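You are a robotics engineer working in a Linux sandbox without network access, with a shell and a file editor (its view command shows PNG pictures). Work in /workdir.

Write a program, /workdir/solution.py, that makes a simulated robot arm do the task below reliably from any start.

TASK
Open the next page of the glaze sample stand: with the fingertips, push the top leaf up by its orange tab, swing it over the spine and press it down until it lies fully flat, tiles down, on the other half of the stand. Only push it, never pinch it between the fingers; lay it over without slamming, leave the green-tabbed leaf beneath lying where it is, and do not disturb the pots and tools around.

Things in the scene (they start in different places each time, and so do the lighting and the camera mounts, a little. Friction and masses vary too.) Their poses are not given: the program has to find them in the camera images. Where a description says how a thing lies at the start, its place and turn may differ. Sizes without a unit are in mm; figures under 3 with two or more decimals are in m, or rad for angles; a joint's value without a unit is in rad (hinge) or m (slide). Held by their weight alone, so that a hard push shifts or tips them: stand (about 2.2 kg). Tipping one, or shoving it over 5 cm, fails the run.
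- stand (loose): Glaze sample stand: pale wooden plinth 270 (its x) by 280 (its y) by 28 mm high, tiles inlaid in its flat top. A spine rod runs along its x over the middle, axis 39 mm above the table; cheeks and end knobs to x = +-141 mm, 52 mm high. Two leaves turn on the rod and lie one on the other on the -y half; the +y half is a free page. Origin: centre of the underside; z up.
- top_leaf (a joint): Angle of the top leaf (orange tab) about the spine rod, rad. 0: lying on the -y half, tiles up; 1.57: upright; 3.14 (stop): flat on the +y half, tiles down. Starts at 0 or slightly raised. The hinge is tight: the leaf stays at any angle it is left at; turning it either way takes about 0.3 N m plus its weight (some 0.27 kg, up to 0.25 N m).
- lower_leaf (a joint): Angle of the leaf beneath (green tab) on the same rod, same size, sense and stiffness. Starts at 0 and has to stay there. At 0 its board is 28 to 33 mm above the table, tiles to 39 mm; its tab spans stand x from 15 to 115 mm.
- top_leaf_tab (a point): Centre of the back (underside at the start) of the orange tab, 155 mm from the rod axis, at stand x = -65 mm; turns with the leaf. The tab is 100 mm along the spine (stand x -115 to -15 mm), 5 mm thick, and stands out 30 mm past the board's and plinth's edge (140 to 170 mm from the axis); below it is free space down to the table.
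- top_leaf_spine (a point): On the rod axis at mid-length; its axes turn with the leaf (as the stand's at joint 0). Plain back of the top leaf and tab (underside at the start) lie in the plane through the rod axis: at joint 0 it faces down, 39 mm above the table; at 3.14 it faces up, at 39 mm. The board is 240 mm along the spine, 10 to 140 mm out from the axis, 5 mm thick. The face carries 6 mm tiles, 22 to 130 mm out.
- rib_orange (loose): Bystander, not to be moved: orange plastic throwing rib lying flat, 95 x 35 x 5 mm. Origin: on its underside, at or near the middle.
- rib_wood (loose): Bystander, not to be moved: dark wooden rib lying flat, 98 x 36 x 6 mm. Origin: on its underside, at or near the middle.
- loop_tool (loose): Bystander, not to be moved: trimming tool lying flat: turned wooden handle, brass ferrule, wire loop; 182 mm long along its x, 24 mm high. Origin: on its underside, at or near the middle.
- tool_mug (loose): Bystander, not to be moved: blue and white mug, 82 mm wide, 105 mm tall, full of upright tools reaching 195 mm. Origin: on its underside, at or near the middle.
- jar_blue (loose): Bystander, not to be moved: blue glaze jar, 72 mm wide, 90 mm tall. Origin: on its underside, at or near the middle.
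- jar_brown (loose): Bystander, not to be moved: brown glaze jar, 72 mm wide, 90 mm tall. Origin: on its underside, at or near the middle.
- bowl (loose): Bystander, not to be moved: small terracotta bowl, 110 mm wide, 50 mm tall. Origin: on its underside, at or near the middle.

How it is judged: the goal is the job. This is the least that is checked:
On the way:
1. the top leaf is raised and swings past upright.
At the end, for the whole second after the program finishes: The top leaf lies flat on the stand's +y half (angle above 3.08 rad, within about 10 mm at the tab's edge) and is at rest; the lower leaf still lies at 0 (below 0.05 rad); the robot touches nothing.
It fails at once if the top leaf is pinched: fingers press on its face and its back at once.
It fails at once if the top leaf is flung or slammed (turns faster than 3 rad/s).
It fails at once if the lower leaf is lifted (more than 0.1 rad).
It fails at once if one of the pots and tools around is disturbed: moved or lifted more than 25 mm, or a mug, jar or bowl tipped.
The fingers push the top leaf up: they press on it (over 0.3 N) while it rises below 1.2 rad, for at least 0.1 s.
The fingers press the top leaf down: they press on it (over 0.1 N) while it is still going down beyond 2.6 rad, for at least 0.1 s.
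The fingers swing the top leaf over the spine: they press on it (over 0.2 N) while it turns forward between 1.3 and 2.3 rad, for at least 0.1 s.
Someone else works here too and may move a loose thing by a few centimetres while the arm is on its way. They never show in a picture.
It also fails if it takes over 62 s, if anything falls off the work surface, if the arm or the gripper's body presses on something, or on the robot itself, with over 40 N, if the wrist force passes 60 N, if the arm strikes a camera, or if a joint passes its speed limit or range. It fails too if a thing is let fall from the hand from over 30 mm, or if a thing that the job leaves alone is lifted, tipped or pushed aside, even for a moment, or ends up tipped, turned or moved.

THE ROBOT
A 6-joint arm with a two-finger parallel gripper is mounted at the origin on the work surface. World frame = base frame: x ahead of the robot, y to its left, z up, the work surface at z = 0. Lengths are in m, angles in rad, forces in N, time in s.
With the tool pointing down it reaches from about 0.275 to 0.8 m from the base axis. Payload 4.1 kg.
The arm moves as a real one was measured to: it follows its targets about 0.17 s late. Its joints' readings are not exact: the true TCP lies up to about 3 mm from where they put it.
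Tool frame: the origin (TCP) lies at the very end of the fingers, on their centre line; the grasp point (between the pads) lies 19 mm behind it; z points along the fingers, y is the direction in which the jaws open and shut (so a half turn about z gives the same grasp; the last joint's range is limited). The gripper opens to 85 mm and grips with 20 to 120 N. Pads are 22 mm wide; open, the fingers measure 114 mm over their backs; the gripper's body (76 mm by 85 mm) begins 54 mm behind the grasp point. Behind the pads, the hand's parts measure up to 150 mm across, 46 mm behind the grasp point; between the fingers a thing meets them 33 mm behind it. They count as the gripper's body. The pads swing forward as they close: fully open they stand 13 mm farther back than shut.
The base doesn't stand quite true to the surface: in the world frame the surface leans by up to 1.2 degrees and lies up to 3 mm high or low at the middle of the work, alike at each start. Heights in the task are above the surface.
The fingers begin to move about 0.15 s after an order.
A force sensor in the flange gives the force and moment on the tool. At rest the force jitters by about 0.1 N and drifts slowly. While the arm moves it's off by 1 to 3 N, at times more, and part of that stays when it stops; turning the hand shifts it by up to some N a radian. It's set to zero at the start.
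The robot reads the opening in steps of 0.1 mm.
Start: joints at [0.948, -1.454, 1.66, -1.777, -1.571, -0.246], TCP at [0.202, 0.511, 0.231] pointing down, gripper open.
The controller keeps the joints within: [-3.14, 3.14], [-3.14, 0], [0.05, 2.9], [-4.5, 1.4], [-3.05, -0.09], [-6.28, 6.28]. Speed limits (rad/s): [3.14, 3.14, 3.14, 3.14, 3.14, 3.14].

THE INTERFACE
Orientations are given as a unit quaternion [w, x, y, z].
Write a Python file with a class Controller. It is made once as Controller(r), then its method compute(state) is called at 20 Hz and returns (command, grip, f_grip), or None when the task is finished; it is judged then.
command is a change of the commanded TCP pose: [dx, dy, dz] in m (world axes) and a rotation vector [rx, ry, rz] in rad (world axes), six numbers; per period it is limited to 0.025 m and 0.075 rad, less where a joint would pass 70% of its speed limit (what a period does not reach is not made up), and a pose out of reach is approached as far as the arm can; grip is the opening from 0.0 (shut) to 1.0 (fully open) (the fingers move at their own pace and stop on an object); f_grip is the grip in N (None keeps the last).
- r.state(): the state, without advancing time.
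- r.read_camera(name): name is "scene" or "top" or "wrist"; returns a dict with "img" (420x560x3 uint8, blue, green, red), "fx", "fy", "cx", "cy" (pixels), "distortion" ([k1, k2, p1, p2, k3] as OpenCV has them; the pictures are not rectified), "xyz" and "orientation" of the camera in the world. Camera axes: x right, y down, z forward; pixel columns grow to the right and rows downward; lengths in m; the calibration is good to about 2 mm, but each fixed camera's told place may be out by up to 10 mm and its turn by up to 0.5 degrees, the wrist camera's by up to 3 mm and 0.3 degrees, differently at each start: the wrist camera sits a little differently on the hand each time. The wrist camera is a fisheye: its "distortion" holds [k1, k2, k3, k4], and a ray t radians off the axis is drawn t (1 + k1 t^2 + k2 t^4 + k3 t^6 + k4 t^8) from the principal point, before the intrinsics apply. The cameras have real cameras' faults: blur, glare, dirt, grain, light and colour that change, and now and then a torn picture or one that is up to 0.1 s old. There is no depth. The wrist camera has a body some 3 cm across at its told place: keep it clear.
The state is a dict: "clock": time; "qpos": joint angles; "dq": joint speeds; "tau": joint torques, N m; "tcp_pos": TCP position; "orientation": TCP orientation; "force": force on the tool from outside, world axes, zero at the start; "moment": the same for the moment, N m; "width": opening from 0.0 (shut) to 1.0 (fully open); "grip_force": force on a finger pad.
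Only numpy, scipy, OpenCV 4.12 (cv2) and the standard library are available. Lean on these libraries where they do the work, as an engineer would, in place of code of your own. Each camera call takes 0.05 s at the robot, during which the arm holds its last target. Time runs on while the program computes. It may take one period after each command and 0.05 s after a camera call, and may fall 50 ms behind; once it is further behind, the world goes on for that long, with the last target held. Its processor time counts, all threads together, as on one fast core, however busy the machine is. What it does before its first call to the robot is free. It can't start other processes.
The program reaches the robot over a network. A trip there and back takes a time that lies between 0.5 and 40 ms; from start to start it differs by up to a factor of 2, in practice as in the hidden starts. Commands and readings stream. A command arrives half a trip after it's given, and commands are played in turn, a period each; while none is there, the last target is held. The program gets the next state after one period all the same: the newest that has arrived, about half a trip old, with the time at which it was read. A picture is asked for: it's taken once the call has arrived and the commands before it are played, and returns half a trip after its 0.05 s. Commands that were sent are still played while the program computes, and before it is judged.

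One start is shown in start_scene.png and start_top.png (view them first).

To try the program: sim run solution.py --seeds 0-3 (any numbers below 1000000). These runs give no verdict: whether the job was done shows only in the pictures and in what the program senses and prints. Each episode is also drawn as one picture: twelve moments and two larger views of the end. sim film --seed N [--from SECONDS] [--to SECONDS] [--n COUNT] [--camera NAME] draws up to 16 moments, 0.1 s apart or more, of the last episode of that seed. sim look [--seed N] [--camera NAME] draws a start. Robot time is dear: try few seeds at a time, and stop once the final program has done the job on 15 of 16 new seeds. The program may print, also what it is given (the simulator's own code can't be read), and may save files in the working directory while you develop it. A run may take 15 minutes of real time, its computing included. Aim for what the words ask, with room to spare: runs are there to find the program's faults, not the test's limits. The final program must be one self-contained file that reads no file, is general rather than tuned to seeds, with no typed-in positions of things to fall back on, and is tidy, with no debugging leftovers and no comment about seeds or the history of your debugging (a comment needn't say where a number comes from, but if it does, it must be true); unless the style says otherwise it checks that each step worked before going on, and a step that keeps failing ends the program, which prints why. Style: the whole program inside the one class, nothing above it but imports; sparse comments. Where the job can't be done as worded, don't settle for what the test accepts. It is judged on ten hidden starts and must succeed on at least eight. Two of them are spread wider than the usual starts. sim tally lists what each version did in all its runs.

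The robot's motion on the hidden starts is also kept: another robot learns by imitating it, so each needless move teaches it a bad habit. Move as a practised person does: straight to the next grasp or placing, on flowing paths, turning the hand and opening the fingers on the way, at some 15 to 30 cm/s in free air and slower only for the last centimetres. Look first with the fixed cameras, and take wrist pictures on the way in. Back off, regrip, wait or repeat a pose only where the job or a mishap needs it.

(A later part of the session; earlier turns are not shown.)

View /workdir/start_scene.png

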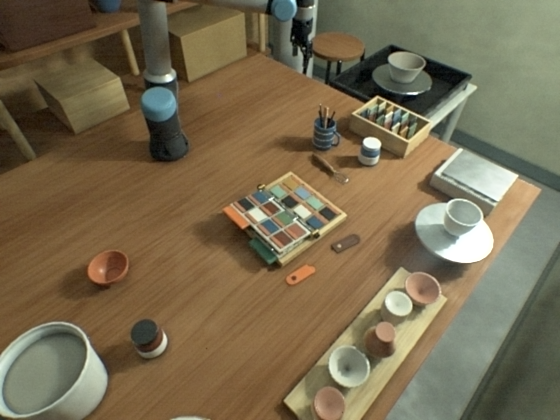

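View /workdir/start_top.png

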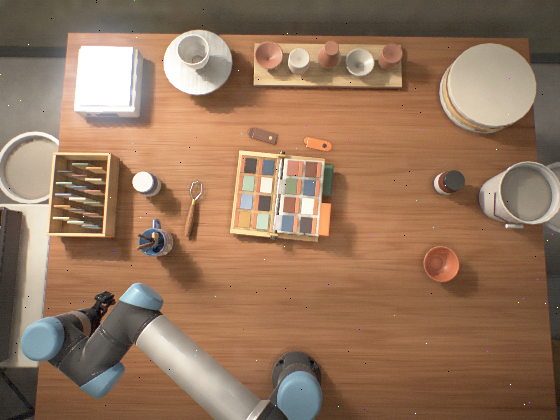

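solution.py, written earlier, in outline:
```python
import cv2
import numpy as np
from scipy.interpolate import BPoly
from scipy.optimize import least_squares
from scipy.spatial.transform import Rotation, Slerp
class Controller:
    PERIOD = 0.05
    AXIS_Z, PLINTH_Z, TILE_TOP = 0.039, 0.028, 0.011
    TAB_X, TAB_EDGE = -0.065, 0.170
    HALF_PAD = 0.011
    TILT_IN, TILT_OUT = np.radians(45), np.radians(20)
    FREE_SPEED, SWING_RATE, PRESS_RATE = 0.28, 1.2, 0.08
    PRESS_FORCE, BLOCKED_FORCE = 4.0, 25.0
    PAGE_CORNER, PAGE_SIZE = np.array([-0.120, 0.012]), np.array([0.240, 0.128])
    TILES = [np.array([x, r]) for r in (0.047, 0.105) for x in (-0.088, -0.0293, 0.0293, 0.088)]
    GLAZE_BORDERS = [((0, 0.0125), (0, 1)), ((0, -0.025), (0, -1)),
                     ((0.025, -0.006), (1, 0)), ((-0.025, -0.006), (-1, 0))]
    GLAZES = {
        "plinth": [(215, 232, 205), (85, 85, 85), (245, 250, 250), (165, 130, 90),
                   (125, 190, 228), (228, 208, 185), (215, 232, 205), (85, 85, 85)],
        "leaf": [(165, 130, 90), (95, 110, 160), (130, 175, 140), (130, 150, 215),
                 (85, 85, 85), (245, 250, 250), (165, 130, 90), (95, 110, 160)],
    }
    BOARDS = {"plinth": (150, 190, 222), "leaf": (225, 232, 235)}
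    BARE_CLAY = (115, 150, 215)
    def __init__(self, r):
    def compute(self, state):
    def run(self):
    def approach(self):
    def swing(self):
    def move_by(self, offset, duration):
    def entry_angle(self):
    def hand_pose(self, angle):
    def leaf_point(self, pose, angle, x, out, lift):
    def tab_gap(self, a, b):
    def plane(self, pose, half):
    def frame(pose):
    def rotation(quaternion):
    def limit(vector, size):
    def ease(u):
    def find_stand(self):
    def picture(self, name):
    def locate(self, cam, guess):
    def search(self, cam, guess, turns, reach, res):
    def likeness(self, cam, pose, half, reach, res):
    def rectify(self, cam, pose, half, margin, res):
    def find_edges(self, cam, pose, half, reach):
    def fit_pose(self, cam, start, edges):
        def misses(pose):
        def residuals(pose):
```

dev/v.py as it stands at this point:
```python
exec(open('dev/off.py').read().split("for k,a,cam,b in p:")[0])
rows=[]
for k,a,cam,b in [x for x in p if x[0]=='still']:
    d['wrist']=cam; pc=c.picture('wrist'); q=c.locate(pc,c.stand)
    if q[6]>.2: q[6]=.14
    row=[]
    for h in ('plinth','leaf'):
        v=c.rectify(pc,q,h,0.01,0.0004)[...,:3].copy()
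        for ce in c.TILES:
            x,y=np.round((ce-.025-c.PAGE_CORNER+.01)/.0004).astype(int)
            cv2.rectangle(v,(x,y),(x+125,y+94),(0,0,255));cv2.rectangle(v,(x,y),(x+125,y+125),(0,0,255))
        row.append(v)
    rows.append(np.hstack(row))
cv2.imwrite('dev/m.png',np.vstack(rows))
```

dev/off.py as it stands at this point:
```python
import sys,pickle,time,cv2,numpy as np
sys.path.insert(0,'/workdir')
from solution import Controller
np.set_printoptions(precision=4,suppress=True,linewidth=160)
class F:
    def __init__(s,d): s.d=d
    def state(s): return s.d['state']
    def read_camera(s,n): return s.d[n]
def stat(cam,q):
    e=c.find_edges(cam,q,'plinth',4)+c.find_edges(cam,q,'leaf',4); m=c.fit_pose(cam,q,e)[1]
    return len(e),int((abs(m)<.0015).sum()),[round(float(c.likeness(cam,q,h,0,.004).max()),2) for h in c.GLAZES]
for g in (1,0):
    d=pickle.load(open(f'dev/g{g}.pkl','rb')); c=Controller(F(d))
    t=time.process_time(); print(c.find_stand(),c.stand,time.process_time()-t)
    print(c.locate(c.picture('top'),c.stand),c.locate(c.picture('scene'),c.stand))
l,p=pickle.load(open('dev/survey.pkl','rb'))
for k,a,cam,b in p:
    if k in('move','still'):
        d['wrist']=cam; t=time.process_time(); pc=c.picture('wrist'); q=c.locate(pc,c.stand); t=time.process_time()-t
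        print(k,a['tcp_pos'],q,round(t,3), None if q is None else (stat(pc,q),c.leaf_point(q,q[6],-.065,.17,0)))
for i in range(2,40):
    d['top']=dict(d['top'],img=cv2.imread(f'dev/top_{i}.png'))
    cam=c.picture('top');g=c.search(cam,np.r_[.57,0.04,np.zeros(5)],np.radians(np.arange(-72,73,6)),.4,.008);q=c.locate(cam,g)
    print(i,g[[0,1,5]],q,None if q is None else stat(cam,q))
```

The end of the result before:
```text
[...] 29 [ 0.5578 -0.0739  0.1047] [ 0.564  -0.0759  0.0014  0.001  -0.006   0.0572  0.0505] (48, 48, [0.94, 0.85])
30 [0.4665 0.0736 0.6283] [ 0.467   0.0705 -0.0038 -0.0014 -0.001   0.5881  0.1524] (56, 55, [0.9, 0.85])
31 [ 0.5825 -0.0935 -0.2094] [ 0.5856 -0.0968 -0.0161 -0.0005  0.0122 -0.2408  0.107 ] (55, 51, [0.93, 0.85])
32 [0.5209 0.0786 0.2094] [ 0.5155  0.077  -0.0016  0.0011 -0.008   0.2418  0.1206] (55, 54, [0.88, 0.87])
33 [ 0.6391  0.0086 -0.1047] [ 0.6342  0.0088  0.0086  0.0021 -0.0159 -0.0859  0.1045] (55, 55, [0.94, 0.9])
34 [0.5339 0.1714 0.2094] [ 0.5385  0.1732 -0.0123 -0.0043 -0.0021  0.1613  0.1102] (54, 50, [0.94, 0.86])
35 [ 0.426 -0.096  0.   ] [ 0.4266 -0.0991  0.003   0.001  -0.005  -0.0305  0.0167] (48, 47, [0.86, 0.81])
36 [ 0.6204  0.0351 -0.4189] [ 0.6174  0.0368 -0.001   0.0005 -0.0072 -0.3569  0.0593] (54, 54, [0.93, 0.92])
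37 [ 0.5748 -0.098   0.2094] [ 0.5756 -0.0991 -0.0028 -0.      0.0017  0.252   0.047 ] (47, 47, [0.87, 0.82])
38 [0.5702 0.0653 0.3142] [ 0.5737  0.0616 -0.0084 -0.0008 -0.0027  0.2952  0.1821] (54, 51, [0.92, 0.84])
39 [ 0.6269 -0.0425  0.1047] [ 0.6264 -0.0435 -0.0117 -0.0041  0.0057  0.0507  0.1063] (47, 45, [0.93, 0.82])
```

```bash
cd /workdir; cat > dev/ba.py <<'E'
exec(open('dev/off.py').read().split("for k,a,cam,b in p:")[0])
from scipy.optimize import least_squares
from scipy.spatial.transform import Rotation as R
for k,a,cam,b in p[-2:]:
    d[k]=cam; print(k,c.locate(c.picture(k),c.stand),cam['xyz'],cam['orientation'])
g0=pickle.load(open('dev/g0.pkl','rb'));print(g0['top']['xyz'],g0['top']['orientation'])
obs=[]
for k,a,cam,b in p[:-2]:
    d['wrist']=cam; pc=c.picture('wrist'); q=c.locate(pc,c.stand)
    e=c.find_edges(pc,q,'plinth',4)+c.find_edges(pc,q,'leaf',4); h,P,N=map(np.array,zip(*e))
    obs.append((pc,h=='leaf',P,N@pc['axes']))
def res(x):
    out=[]
    for pc,lf,P,N in obs:
        A=pc['axes']@R.from_rotvec(x[10:13]).as_matrix(); o=pc['xyz']+pc['axes']@x[7:10]
        M=np.where(lf[:,None],P@c.plane(x[:7],'leaf').T,P@c.plane(x[:7],'plinth').T)
        out.append(np.sum((M-o)*(N@A.T),1))
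    return np.concatenate(out)*1000
s=least_squares(res,np.r_[q,np.zeros(6)],loss='soft_l1');print(s.x,np.median(abs(s.fun)))
print(c.leaf_point(s.x[:7],s.x[6],-.065,.17,0))
k,a,cam,b=p[-3]
pc=c.picture('wrist'); T=c.rotation(a['orientation']).as_matrix()
print(T.T@(pc['xyz']-a['tcp_pos']),T.T@pc['axes'])
for off in ([.011,0,0],[.011,0,-.04]):
  P=pc['axes'].T@(a['tcp_pos']+T@off-pc['xyz']);print(cv2.fisheye.projectPoints(P[None,None],np.zeros(3),np.zeros(3),pc['K'],pc['distortion'])[0])
cv2.imwrite('dev/m.png',cv2.resize(cam['img'][200:420,170:420],None,fx=4,fy=4,interpolation=cv2.INTER_CUBIC))
E
python3 dev/ba.py
```

```text
True [ 0.5266  0.004  -0.0016  0.0019 -0.0022  0.2884  0.0703] 0.23416315900000007
[ 0.5266  0.004  -0.0016  0.0019 -0.0022  0.2884  0.0084] [ 0.5372 -0.0095 -0.0049  0.002  -0.0043  0.2874  0.0691]
True [ 0.5765 -0.049   0.0049 -0.0009 -0.0047 -0.548   0.1328] 0.23481949300000005
[ 0.5765 -0.049   0.0048 -0.0009 -0.0047 -0.548   0.1415] [ 0.5608 -0.0436  0.0034  0.0082 -0.0102 -0.5473  0.1328]
top [ 0.5764 -0.049   0.005  -0.0011 -0.0049 -0.5479  0.144 ] [0.3485 0.0414 1.3627] [ 0.0618 -0.7008  0.7078 -0.0645]
scene [ 0.561  -0.0438  0.0035  0.01   -0.0074 -0.5473  0.1283] [ 1.0652 -0.5361  0.9635] [-0.3283  0.8772  0.3298 -0.118 ]
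[0.3485 0.0414 1.3627] [ 0.0618 -0.7008  0.7078 -0.0645]
[ 0.5757 -0.0503 -0.0001 -0.0012 -0.015  -0.539   0.1662  0.0042 -0.0047  0.0003 -0.0006 -0.0057  0.0318] 0.5626009469649057
[ 0.4329 -0.1608  0.065 ]
[ 0.0844 -0.002  -0.1428] [[ 0.0001 -0.9447 -0.328 ]
 [ 1.      0.0002 -0.0003]
 [ 0.0004 -0.328   0.9447]]
[[[294.9394 236.1912]]]
[[[295.6072 263.3662]]]
```

```bash
cd /workdir; cat > dev/wrap.txt <<'E'

import pickle,os,time
Base=Controller
class Controller(Base):
    def __init__(s,r):
        s.L=[];s.P=[];s.raw=None
        super().__init__(r)
    def picture(s,n):
        s.raw=n; c=super().picture(n); return c
    def locate(s,cam,g):
        q=super().locate(cam,g)
        s.P.append((s.raw,s.state['clock'],{k:v for k,v in cam.items() if k!='lens'},g.copy(),None if q is None else q.copy(),s.state['tcp_pos']))
        return q
    def compute(s,st):
        o=super().compute(st)
        s.L.append((st,s.pos.copy(),None if s.stand is None else s.stand.copy()))
        if o is None:
            i=0
            while os.path.exists(f'/workdir/dev/r{i}.pkl'): i+=1
            pickle.dump((s.L,s.P),open(f'/workdir/dev/r{i}.pkl','wb')); print('log',i)
        return o
E
cat > dev/go.sh <<'E'
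cat solution.py dev/wrap.txt > dev/logged.py; sim run dev/logged.py --seeds $1
E
cat > dev/show.py <<'E'
import sys,pickle,numpy as np
sys.path.insert(0,'/workdir')
from solution import Controller
c=Controller.__new__(Controller)
np.set_printoptions(precision=4,suppress=True,linewidth=170)
for n in sys.argv[2:]:
    L,P=pickle.load(open(f'dev/r{n}.pkl','rb')); print('--- log',n)
    if 'p' in sys.argv[1]:
      for nm,t,cam,g,q,tcp in P: print(nm,round(t,2),tcp,q,None if q is None else c.leaf_point(q,q[6],-.065,.17,0))
    if 'l' in sys.argv[1]:
      prev=None
      for st,pos,q in L:
        v=0 if prev is None else np.linalg.norm(st['tcp_pos']-prev['tcp_pos'])/max(st['clock']-prev['clock'],1e-3); prev=st
        F=c.frame(q); loc=F.T@(st['tcp_pos']-q[:3])
        print(f"{st['clock']:.2f} v{v:.2f} th{q[6]:.2f}",(loc*1000).round(1),(F.T@st['force']).round(1),abs(st['dq']).max().round(2))
E
sh dev/go.sh 0; python3 dev/show.py pl 0
```

```text
seed 0: ran (10.48 s, 0.12 s of it while the program computed)
  peaks (forces smoothed over 0.04 s; joint_speed as a share of its limit): {'wrist_N': 18.47, 'joint_speed': 0.49}
  printed:
    Done: the leaf is pressed flat.
    log 0
seed 0 drawn, picture: /workdir/pics/film_4_0.png
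1 run
--- log 0
top 0.0 [0.2024 0.5114 0.2313] [ 0.5765 -0.049   0.0049 -0.0009 -0.0047 -0.548   0.1416] [ 0.433  -0.1587  0.0673]
scene 0.0 [0.2024 0.5114 0.2313] [ 0.5608 -0.044   0.0047 -0.0008 -0.0168 -0.5508  0.1294] [ 0.4162 -0.1536  0.0633]
wrist 1.83 [0.2895 0.1794 0.2313] [ 0.5793 -0.0447  0.003  -0.0065 -0.0117 -0.5105  0.1619] [ 0.4399 -0.1589  0.0685]
wrist 2.1 [0.3067 0.1186 0.2248] [ 0.5768 -0.0457  0.0035 -0.0049 -0.0123 -0.5118  0.1712] [ 0.4373 -0.1596  0.0703]
wrist 2.36 [0.3274 0.0561 0.2156] [ 0.575  -0.0469  0.0035 -0.0031 -0.0173 -0.5124  0.1765] [ 0.4351 -0.1607  0.0703]
wrist 2.62 [ 0.346  -0.0078  0.2023] [ 0.5731 -0.0482  0.0038 -0.0055 -0.0184 -0.514   0.176 ] [ 0.4329 -0.1616  0.0706]
wrist 2.88 [ 0.3641 -0.0692  0.1825] [ 0.5714 -0.0493  0.0032 -0.0077 -0.0205 -0.5161  0.1765] [ 0.4309 -0.1623  0.0701]
wrist 3.14 [ 0.3819 -0.1267  0.1527] [ 0.5696 -0.0506  0.0027 -0.0066 -0.0178 -0.5119  0.1798] [ 0.4298 -0.1641  0.0704]
wrist 3.4 [ 0.3983 -0.1682  0.1122] [ 0.5686 -0.0508  0.001  -0.006  -0.0181 -0.5114  0.1828] [ 0.4289 -0.1644  0.0691]
wrist 3.66 [ 0.4104 -0.181   0.0762] [ 0.5688 -0.0492  0.0002 -0.0122 -0.0169 -0.51    0.1576] [ 0.429  -0.1632  0.0649]
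wrist 5.02 [ 0.4363 -0.1455  0.0879] [ 0.5673 -0.0533  0.0044 -0.0078 -0.0112 -0.5059  0.3503] [ 0.4319 -0.1607  0.101 ]
0.00 v0.00 th0.13 [-610.3  283.8  228.7] [0. 0. 0.] 0.0
0.28 v0.00 th0.13 [-610.3  283.8  228.7] [ 0.1 -0.1  0.1] 0.0
0.33 v0.00 th0.13 [-610.1  283.7  228.7] [-0.4  0.1 -0.1] 0.02
0.38 v0.02 th0.13 [-609.6  283.1  228.7] [-0.6  0.3  0.1] 0.05
0.43 v0.03 th0.13 [-608.3  281.9  228.8] [-0.7  0.3 -0.3] 0.09
0.48 v0.06 th0.13 [-606.3  279.9  228.9] [-0.5  0.7 -0.7] 0.15
0.53 v0.08 th0.13 [-603.2  277.   229.1] [-1.3  1.2 -0.8] 0.2
0.58 v0.11 th0.13 [-599.1  273.2  229.4] [-2.   0.5 -0.9] 0.27
0.63 v0.14 th0.13 [-594.   268.3  229.8] [-1.4  1.2 -0.5] 0.33
0.68 v0.17 th0.13 [-587.8  262.4  230.2] [-2.1  0.6 -0.1] 0.39
0.73 v0.20 th0.13 [-580.5  255.6  230.7] [-1.1  0.5 -0.4] 0.46
0.78 v0.23 th0.13 [-572.2  247.7  231.3] [-1.8  0.7  0.2] 0.51
0.83 v0.25 th0.13 [-563.1  239.2  231.8] [-1.3 -0.2  0.6] 0.56
0.88 v0.26 th0.13 [-553.6  230.1  232.4] [-0.8 -0.3 -0.2] 0.59
0.93 v0.27 th0.13 [-543.8  220.8  232.9] [-0.6  0.1 -0.9] 0.62
0.98 v0.28 th0.13 [-533.9  211.2  233.3] [-0.5  0.  -0.4] 0.63
1.03 v0.28 th0.13 [-523.9  201.6  233.7] [-0.6  1.   1.1] 0.65
1.08 v0.28 th0.13 [-513.8  191.9  233.9] [-0.8  0.9  0.7] 0.68
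1.13 v0.28 th0.13 [-503.7  182.2  234.2] [-0.3  1.2  0.2] 0.72
1.18 v0.28 th0.13 [-493.6  172.5  234.3] [0.1 0.5 0.7] 0.77
1.23 v0.28 th0.13 [-483.5  162.7  234.4] [-0.4  0.4  0.5] 0.82
1.28 v0.28 th0.13 [-473.4  153.   234.4] [-0.9  0.1  1.2] 0.88
1.33 v0.28 th0.13 [-463.3  143.2  234.3] [-1.1  0.2  0.9] 0.94
1.38 v0.28 th0.13 [-453.2  133.4  234.1] [-0.3  1.8  1.2] 1.0
1.43 v0.28 th0.13 [-443.1  123.6  233.8] [ 0.4 -0.1  1.4] 1.07
1.48 v0.28 th0.13 [-433.1  113.8  233.5] [-0.1  0.6  1.9] 1.14
1.53 v0.28 th0.13 [-423.   104.1  233. ] [-1.1  0.4  1.4] 1.2
1.58 v0.28 th0.13 [-412.9   94.3  232.5] [-0.1  1.2  2.2] 1.28
1.63 v0.28 th0.13 [-402.9   84.6  231.8] [0.3 0.2 3. ] 1.34
1.68 v0.28 th0.13 [-392.9   74.8  231. ] [-0.3  0.1  2.2] 1.4
1.73 v0.28 th0.13 [-382.9   65.1  230.1] [0.5 1.1 2.3] 1.46
1.78 v0.28 th0.13 [-372.9   55.5  229.1] [-1.4 -0.1  2.6] 1.5
1.83 v0.28 th0.13 [-362.9   45.8  228. ] [-0.1  0.4  2.7] 1.53
1.95 v0.25 th0.14 [-341.    27.8  226.7] [1.7 0.2 2.5] 1.04
2.00 v0.19 th0.15 [-333.6   22.7  226.8] [-0.9  0.9  3.7] 1.18
2.05 v0.23 th0.15 [-325.    15.8  226.2] [0.5 0.9 3.7] 1.37
2.10 v0.26 th0.15 [-315.1    7.7  224.9] [-0.2  0.   4.2] 1.42
2.21 v0.26 th0.16 [-293.7   -9.7  221.3] [-0.2 -1.5  3.7] 1.0
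2.26 v0.22 th0.16 [-285.4  -16.2  219.9] [-0.7  1.5  5.1] 1.14
2.31 v0.26 th0.17 [-275.5  -24.4  217.9] [-0.   0.9  5.3] 1.21
2.36 v0.29 th0.17 [-265.   -33.8  215.5] [-0.3 -0.   4.2] 1.16
2.48 v0.26 th0.17 [-243.4  -54.8  209.9] [ 0.9 -1.6  4. ] 0.69
2.52 v0.21 th0.17 [-236.1  -61.8  207.9] [-1.3  0.2  5.8] 0.75
2.58 v0.26 th0.17 [-227.1  -70.4  205.1] [-0.1 -0.6  5.8] 0.77
2.62 v0.28 th0.17 [-217.3  -79.9  201.8] [ 0.8 -1.   5.1] 0.74
2.73 v0.26 th0.17 [-197.1  -98.5  194.3] [ 1.5 -1.3  4. ] 0.57
2.78 v0.22 th0.17 [-189.3 -105.3  191.2] [0.4 0.9 5. ] 0.69
2.83 v0.26 th0.17 [-180.  -113.6  187.2] [0.3 0.2 6. ] 0.81
2.88 v0.29 th0.17 [-170.2 -122.7  182.3] [ 1.3 -1.5  6.3] 0.84
2.99 v0.27 th0.18 [-150.9 -140.6  170.8] [ 1.5 -2.9  5.3] 0.61
3.04 v0.22 th0.18 [-143.5 -146.8  166. ] [-0.5  0.   8. ] 0.72
3.09 v0.27 th0.18 [-134.6 -154.4  159.6] [-0.1  0.   7.2] 0.83
3.14 v0.29 th0.18 [-125.5 -162.3  152.1] [ 0.9 -1.8  6.8] 0.84
3.25 v0.26 th0.18 [-108.7 -176.6  135.2] [ 1.6 -2.5  6. ] 0.57
3.30 v0.20 th0.18 [-102.6 -180.9  128.3] [ 0.5 -1.5  7. ] 0.63
3.35 v0.23 th0.18 [ -96.2 -185.1  120. ] [ 1.4 -2.8  7.1] 0.64
3.40 v0.22 th0.18 [ -90.5 -188.8  111.3] [ 0.9 -2.5  6.9] 0.59
3.51 v0.18 th0.18 [ -81.5 -192.9   94.6] [ 1.4 -1.4  5.1] 0.36
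3.56 v0.13 th0.18 [ -78.6 -193.2   88.6] [ 1.6 -2.6  7. ] 0.42
3.61 v0.14 th0.18 [ -75.8 -192.9   82. ] [ 0.9 -2.   5.3] 0.44
3.66 v0.14 th0.18 [ -73.7 -192.1   75.4] [ 1.1 -2.2  6. ] 0.42
3.77 v0.11 th0.18 [ -70.6 -189.4   64.4] [ 1.2 -2.   6.3] 0.27
3.82 v0.08 th0.18 [ -69.5 -187.8   61.1] [ 1.9 -1.8  7. ] 0.31
3.87 v0.09 th0.18 [ -68.7 -185.6   57.4] [ 1.1 -1.8  6.2] 0.31
3.92 v0.09 th0.18 [ -68.2 -183.1   53.9] [ 0.9 -1.5  5.8] 0.29
3.97 v0.08 th0.18 [ -67.9 -180.5   50.8] [ 0.9 -1.9  6. ] 0.26
4.02 v0.07 th0.18 [ -67.8 -178.    48.2] [ 0.2 -1.3  6.5] 0.23
4.07 v0.07 th0.18 [ -67.7 -175.5   46. ] [ 0.9 -1.7  7.1] 0.21
4.12 v0.06 th0.18 [ -67.6 -173.1   44.2] [ 1.7 -2.2  6.4] 0.18
4.17 v0.05 th0.18 [ -67.6 -170.8   42.8] [ 0.8 -2.1  6.3] 0.16
4.22 v0.05 th0.18 [ -67.6 -168.6   41.6] [ 1.6 -1.6  6.8] 0.14
4.27 v0.04 th0.18 [ -67.7 -166.6   40.7] [ 1.4 -2.   6.3] 0.12
4.32 v0.04 th0.18 [ -67.7 -164.7   40. ] [ 0.8 -1.6  6. ] 0.1
4.37 v0.03 th0.18 [ -67.7 -163.1   39.7] [ 0.6 -1.9  5.7] 0.06
4.42 v0.02 th0.18 [ -67.8 -162.    39.7] [ 0.6 -1.6  5.9] 0.04
4.47 v0.02 th0.18 [ -67.8 -161.2   40.3] [ 1.  -1.7  5.8] 0.04
4.52 v0.03 th0.20 [ -67.8 -160.7   41.5] [ 0.9 -2.   5.9] 0.07
4.57 v0.04 th0.23 [ -67.8 -160.3   43.3] [ 1.2 -1.6  5.6] 0.12
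4.62 v0.05 th0.26 [ -67.8 -159.8   45.8] [ 0.7 -2.2  5.6] 0.15
4.67 v0.06 th0.30 [ -67.8 -159.2   48.9] [ 1.9 -2.3  1.7] 0.18
4.72 v0.08 th0.34 [ -67.8 -158.5   52.7] [ 2.2 -2.1  2.5] 0.22
4.77 v0.09 th0.38 [ -67.8 -157.6   57.2] [ 2.1 -2.9  2.2] 0.25
4.82 v0.10 th0.43 [ -67.7 -156.3   62.3] [ 2.8 -2.2  2. ] 0.28
4.87 v0.12 th0.48 [ -67.6 -154.8   68. ] [ 2.9 -2.7  2.4] 0.3
4.92 v0.13 th0.54 [ -67.6 -152.8   74.3] [ 3.4 -2.   2.6] 0.32
4.97 v0.15 th0.60 [ -67.5 -150.4   81.2] [ 3.4 -2.7  2.8] 0.33
5.02 v0.16 th0.71 [ -67.4 -147.4   88.6] [ 3.8 -3.   2.4] 0.34
5.12 v0.16 th0.77 [ -67.3 -139.6  104.6] [ 2.2 -2.6  2.9] 0.24
5.17 v0.15 th0.83 [ -67.4 -135.8  110.9] [ 3.9 -5.3  1.5] 0.28
5.22 v0.19 th0.89 [ -67.3 -130.6  118.7] [ 4.9 -3.7  2.9] 0.32
5.28 v0.20 th0.95 [ -67.2 -124.6  126.7] [ 4.  -3.8  2.9] 0.3
5.33 v0.20 th1.01 [ -67.1 -118.1  134.3] [ 3.6 -3.6  2.7] 0.32
5.38 v0.19 th1.07 [ -67.1 -111.4  141.2] [ 3.6 -4.2  4.6] 0.34
5.42 v0.19 th1.13 [ -67.  -104.4  147.6] [ 3.6 -5.6  5.1] 0.36
5.47 v0.19 th1.19 [-67.  -97.  153.4] [ 3.2 -5.8  6.1] 0.39
5.53 v0.18 th1.25 [-67.  -89.4 158.6] [ 3.2 -6.2  7.1] 0.43
5.58 v0.18 th1.31 [-67.  -81.5 163.3] [ 2.7 -5.7  6.9] 0.47
5.62 v0.18 th1.37 [-67.  -73.4 167.5] [ 2.4 -5.4  6.7] 0.52
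5.67 v0.18 th1.43 [-67.  -65.1 171.2] [ 3.  -5.4  7.6] 0.56
5.72 v0.18 th1.49 [-67.  -56.6 174.3] [ 3.5 -5.5  8.3] 0.61
5.78 v0.18 th1.55 [-67.1 -48.  177. ] [ 2.9 -5.5  7.6] 0.64
5.83 v0.18 th1.61 [-67.1 -39.2 179.2] [ 3.  -5.2  7.6] 0.68
5.88 v0.18 th1.67 [-67.1 -30.4 180.8] [ 3.  -5.   7.9] 0.71
5.92 v0.18 th1.73 [-67.1 -21.5 181.9] [ 2.9 -3.9  8.4] 0.73
5.97 v0.18 th1.79 [-67.2 -12.5 182.5] [ 2.7 -4.1  8.4] 0.74
6.03 v0.18 th1.85 [-67.2  -3.6 182.5] [ 2.  -3.4  8.3] 0.75
6.08 v0.18 th1.91 [-67.2   5.3 182. ] [ 1.9 -3.   7.7] 0.75
6.12 v0.18 th1.97 [-67.3  14.1 181. ] [ 2.1 -3.2  7.6] 0.74
6.17 v0.18 th2.03 [-67.3  22.9 179.5] [ 1.8 -3.4  8.4] 0.73
6.22 v0.18 th2.09 [-67.3  31.5 177.5] [ 1.8 -3.9  7.4] 0.71
6.28 v0.18 th2.15 [-67.4  39.9 174.9] [ 1.5 -2.5  7.6] 0.69
6.33 v0.18 th2.21 [-67.4  48.2 172. ] [ 1.8 -2.8  7.9] 0.67
6.38 v0.18 th2.27 [-67.4  56.3 168.5] [ 2.5 -1.6  6.5] 0.64
6.42 v0.18 th2.33 [-67.4  64.2 164.6] [ 1.4 -2.   6.2] 0.61
6.47 v0.18 th2.39 [-67.4  71.8 160.3] [ 1.6 -1.3  6.8] 0.58
6.53 v0.18 th2.45 [-67.4  79.2 155.5] [ 2.  -2.2  5.9] 0.55
6.58 v0.18 th2.51 [-67.4  86.2 150.4] [ 1.7 -1.3  6.1] 0.51
6.62 v0.18 th2.57 [-67.4  93.  144.7] [ 1.5 -1.1  6.1] 0.48
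6.67 v0.18 th2.63 [-67.4  99.4 138.7] [ 1.8 -0.7  6. ] 0.45
6.72 v0.18 th2.69 [-67.4 105.4 132.3] [ 2.5 -0.3  5.9] 0.41
6.78 v0.18 th2.75 [-67.4 111.  125.6] [ 1.7 -0.5  5.4] 0.38
6.83 v0.18 th2.80 [-67.4 116.2 118.5] [2.6 0.3 5.3] 0.38
6.88 v0.18 th2.85 [-67.4 121.  111.1] [2.1 0.1 5.7] 0.37
6.92 v0.17 th2.90 [-67.4 125.2 103.6] [1.  0.3 4.9] 0.35
6.97 v0.16 th2.94 [-67.4 128.8  96.2] [1.6 0.4 4.6] 0.33
7.03 v0.15 th2.98 [-67.5 131.8  89.3] [ 2.  -0.7  3.8] 0.3
7.08 v0.14 th3.01 [-67.5 134.2  82.8] [ 1.5 -0.3  4.3] 0.28
7.12 v0.13 th3.03 [-67.6 136.2  76.8] [ 0.9 -0.6  4.5] 0.26
7.17 v0.11 th3.05 [-67.6 137.7  71.4] [ 0.6 -0.2  3.5] 0.23
7.22 v0.10 th3.06 [-67.7 138.9  66.8] [ 1.2 -0.5  3.4] 0.2
7.28 v0.08 th3.08 [-67.7 139.8  62.8] [ 1.3 -0.5  3.1] 0.17
7.33 v0.07 th3.08 [-67.7 140.4  59.6] [ 1.2 -0.4  3.5] 0.14
7.38 v0.05 th3.09 [-67.7 140.9  56.9] [ 1.4 -0.1  3.6] 0.12
7.42 v0.04 th3.10 [-67.7 141.3  54.8] [ 0.6 -0.5  3.2] 0.1
7.47 v0.04 th3.10 [-67.7 141.5  53. ] [ 1.2 -0.3  3.3] 0.08
7.53 v0.03 th3.11 [-67.7 141.7  51.6] [ 1.1 -0.1  3.7] 0.06
7.58 v0.02 th3.11 [-67.7 141.9  50.4] [ 0.9 -0.1  3.5] 0.05
7.62 v0.02 th3.11 [-67.7 142.   49.5] [ 0.8 -0.2  3.1] 0.04
7.67 v0.02 th3.12 [-67.7 142.1  48.7] [ 0.7 -0.3  3.7] 0.04
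7.72 v0.01 th3.12 [-67.7 142.1  48.1] [ 0.7 -0.3  3.4] 0.03
7.78 v0.01 th3.13 [-67.7 142.2  47.5] [0.8 0.  3.6] 0.03
7.83 v0.01 th3.13 [-67.7 142.2  46.9] [ 0.8 -0.3  3.6] 0.03
7.88 v0.01 th3.13 [-67.7 142.3  46.4] [ 0.9 -0.   3.7] 0.03
7.92 v0.01 th3.14 [-67.7 142.3  45.9] [ 0.9 -0.1  3.8] 0.03
7.97 v0.01 th3.14 [-67.7 142.4  45.3] [ 0.8 -0.8  3.7] 0.03
8.03 v0.01 th3.15 [-67.7 142.4  44.8] [ 0.9 -0.5  3.8] 0.03
8.07 v0.01 th3.15 [-67.7 142.4  44.3] [0.9 0.2 3.8] 0.03
8.12 v0.01 th3.15 [-67.7 142.5  43.8] [ 0.6 -0.3  3.9] 0.03
8.18 v0.01 th3.16 [-67.7 142.5  43.3] [ 0.8 -0.1  3.9] 0.03
8.22 v0.01 th3.16 [-67.7 142.5  42.7] [ 0.8 -0.6  4.2] 0.03
8.28 v0.01 th3.17 [-67.7 142.6  42.2] [ 0.8 -0.4  3.9] 0.03
8.32 v0.01 th3.17 [-67.7 142.6  41.7] [ 0.7 -1.6  5.5] 0.03
8.38 v0.01 th3.17 [-67.6 142.6  41.4] [-2.3 -4.2 12.4] 0.03
8.43 v0.01 th3.17 [-67.5 142.7  41.1] [-5.7 -7.2 19.7] 0.02
8.47 v0.00 th3.17 [-67.4 142.8  41.1] [-5.3 -6.8 20.8] 0.01
8.53 v0.01 th3.17 [-67.4 142.8  41.3] [-3.2 -4.3 12.7] 0.04
8.57 v0.02 th3.17 [-67.6 142.7  42.2] [ 1.  -0.2  2. ] 0.1
8.62 v0.04 th3.17 [-67.7 142.6  44.3] [ 1.2 -0.6  1.7] 0.16
8.68 v0.07 th3.17 [-67.7 142.7  47.7] [ 1.3 -0.1  1.8] 0.22
8.72 v0.09 th3.17 [-67.5 142.7  52.1] [1.5 0.5 2.5] 0.26
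8.78 v0.10 th3.17 [-67.4 142.7  57.3] [2.  0.6 2.3] 0.29
8.82 v0.11 th3.17 [-67.2 142.8  62.9] [0.8 0.3 1.7] 0.3
8.88 v0.11 th3.17 [-67.1 142.8  68.5] [ 0.8 -0.   1.8] 0.3
8.93 v0.11 th3.17 [-66.9 142.9  74. ] [ 0.8 -0.1  3.4] 0.27
8.97 v0.10 th3.17 [-66.8 142.9  78.8] [ 1.7 -0.6  3.4] 0.23
9.03 v0.08 th3.17 [-66.7 142.9  82.8] [ 1.  -0.4  3.3] 0.18
9.07 v0.06 th3.17 [-66.7 142.9  85.5] [ 1.1 -0.3  3.3] 0.12
9.12 v0.03 th3.17 [-66.7 142.9  87.2] [0.9 0.3 3.3] 0.07
9.18 v0.02 th3.17 [-66.7 142.9  88.2] [1.  0.2 3.1] 0.04
```

View /workdir/pics/film_4_0.png

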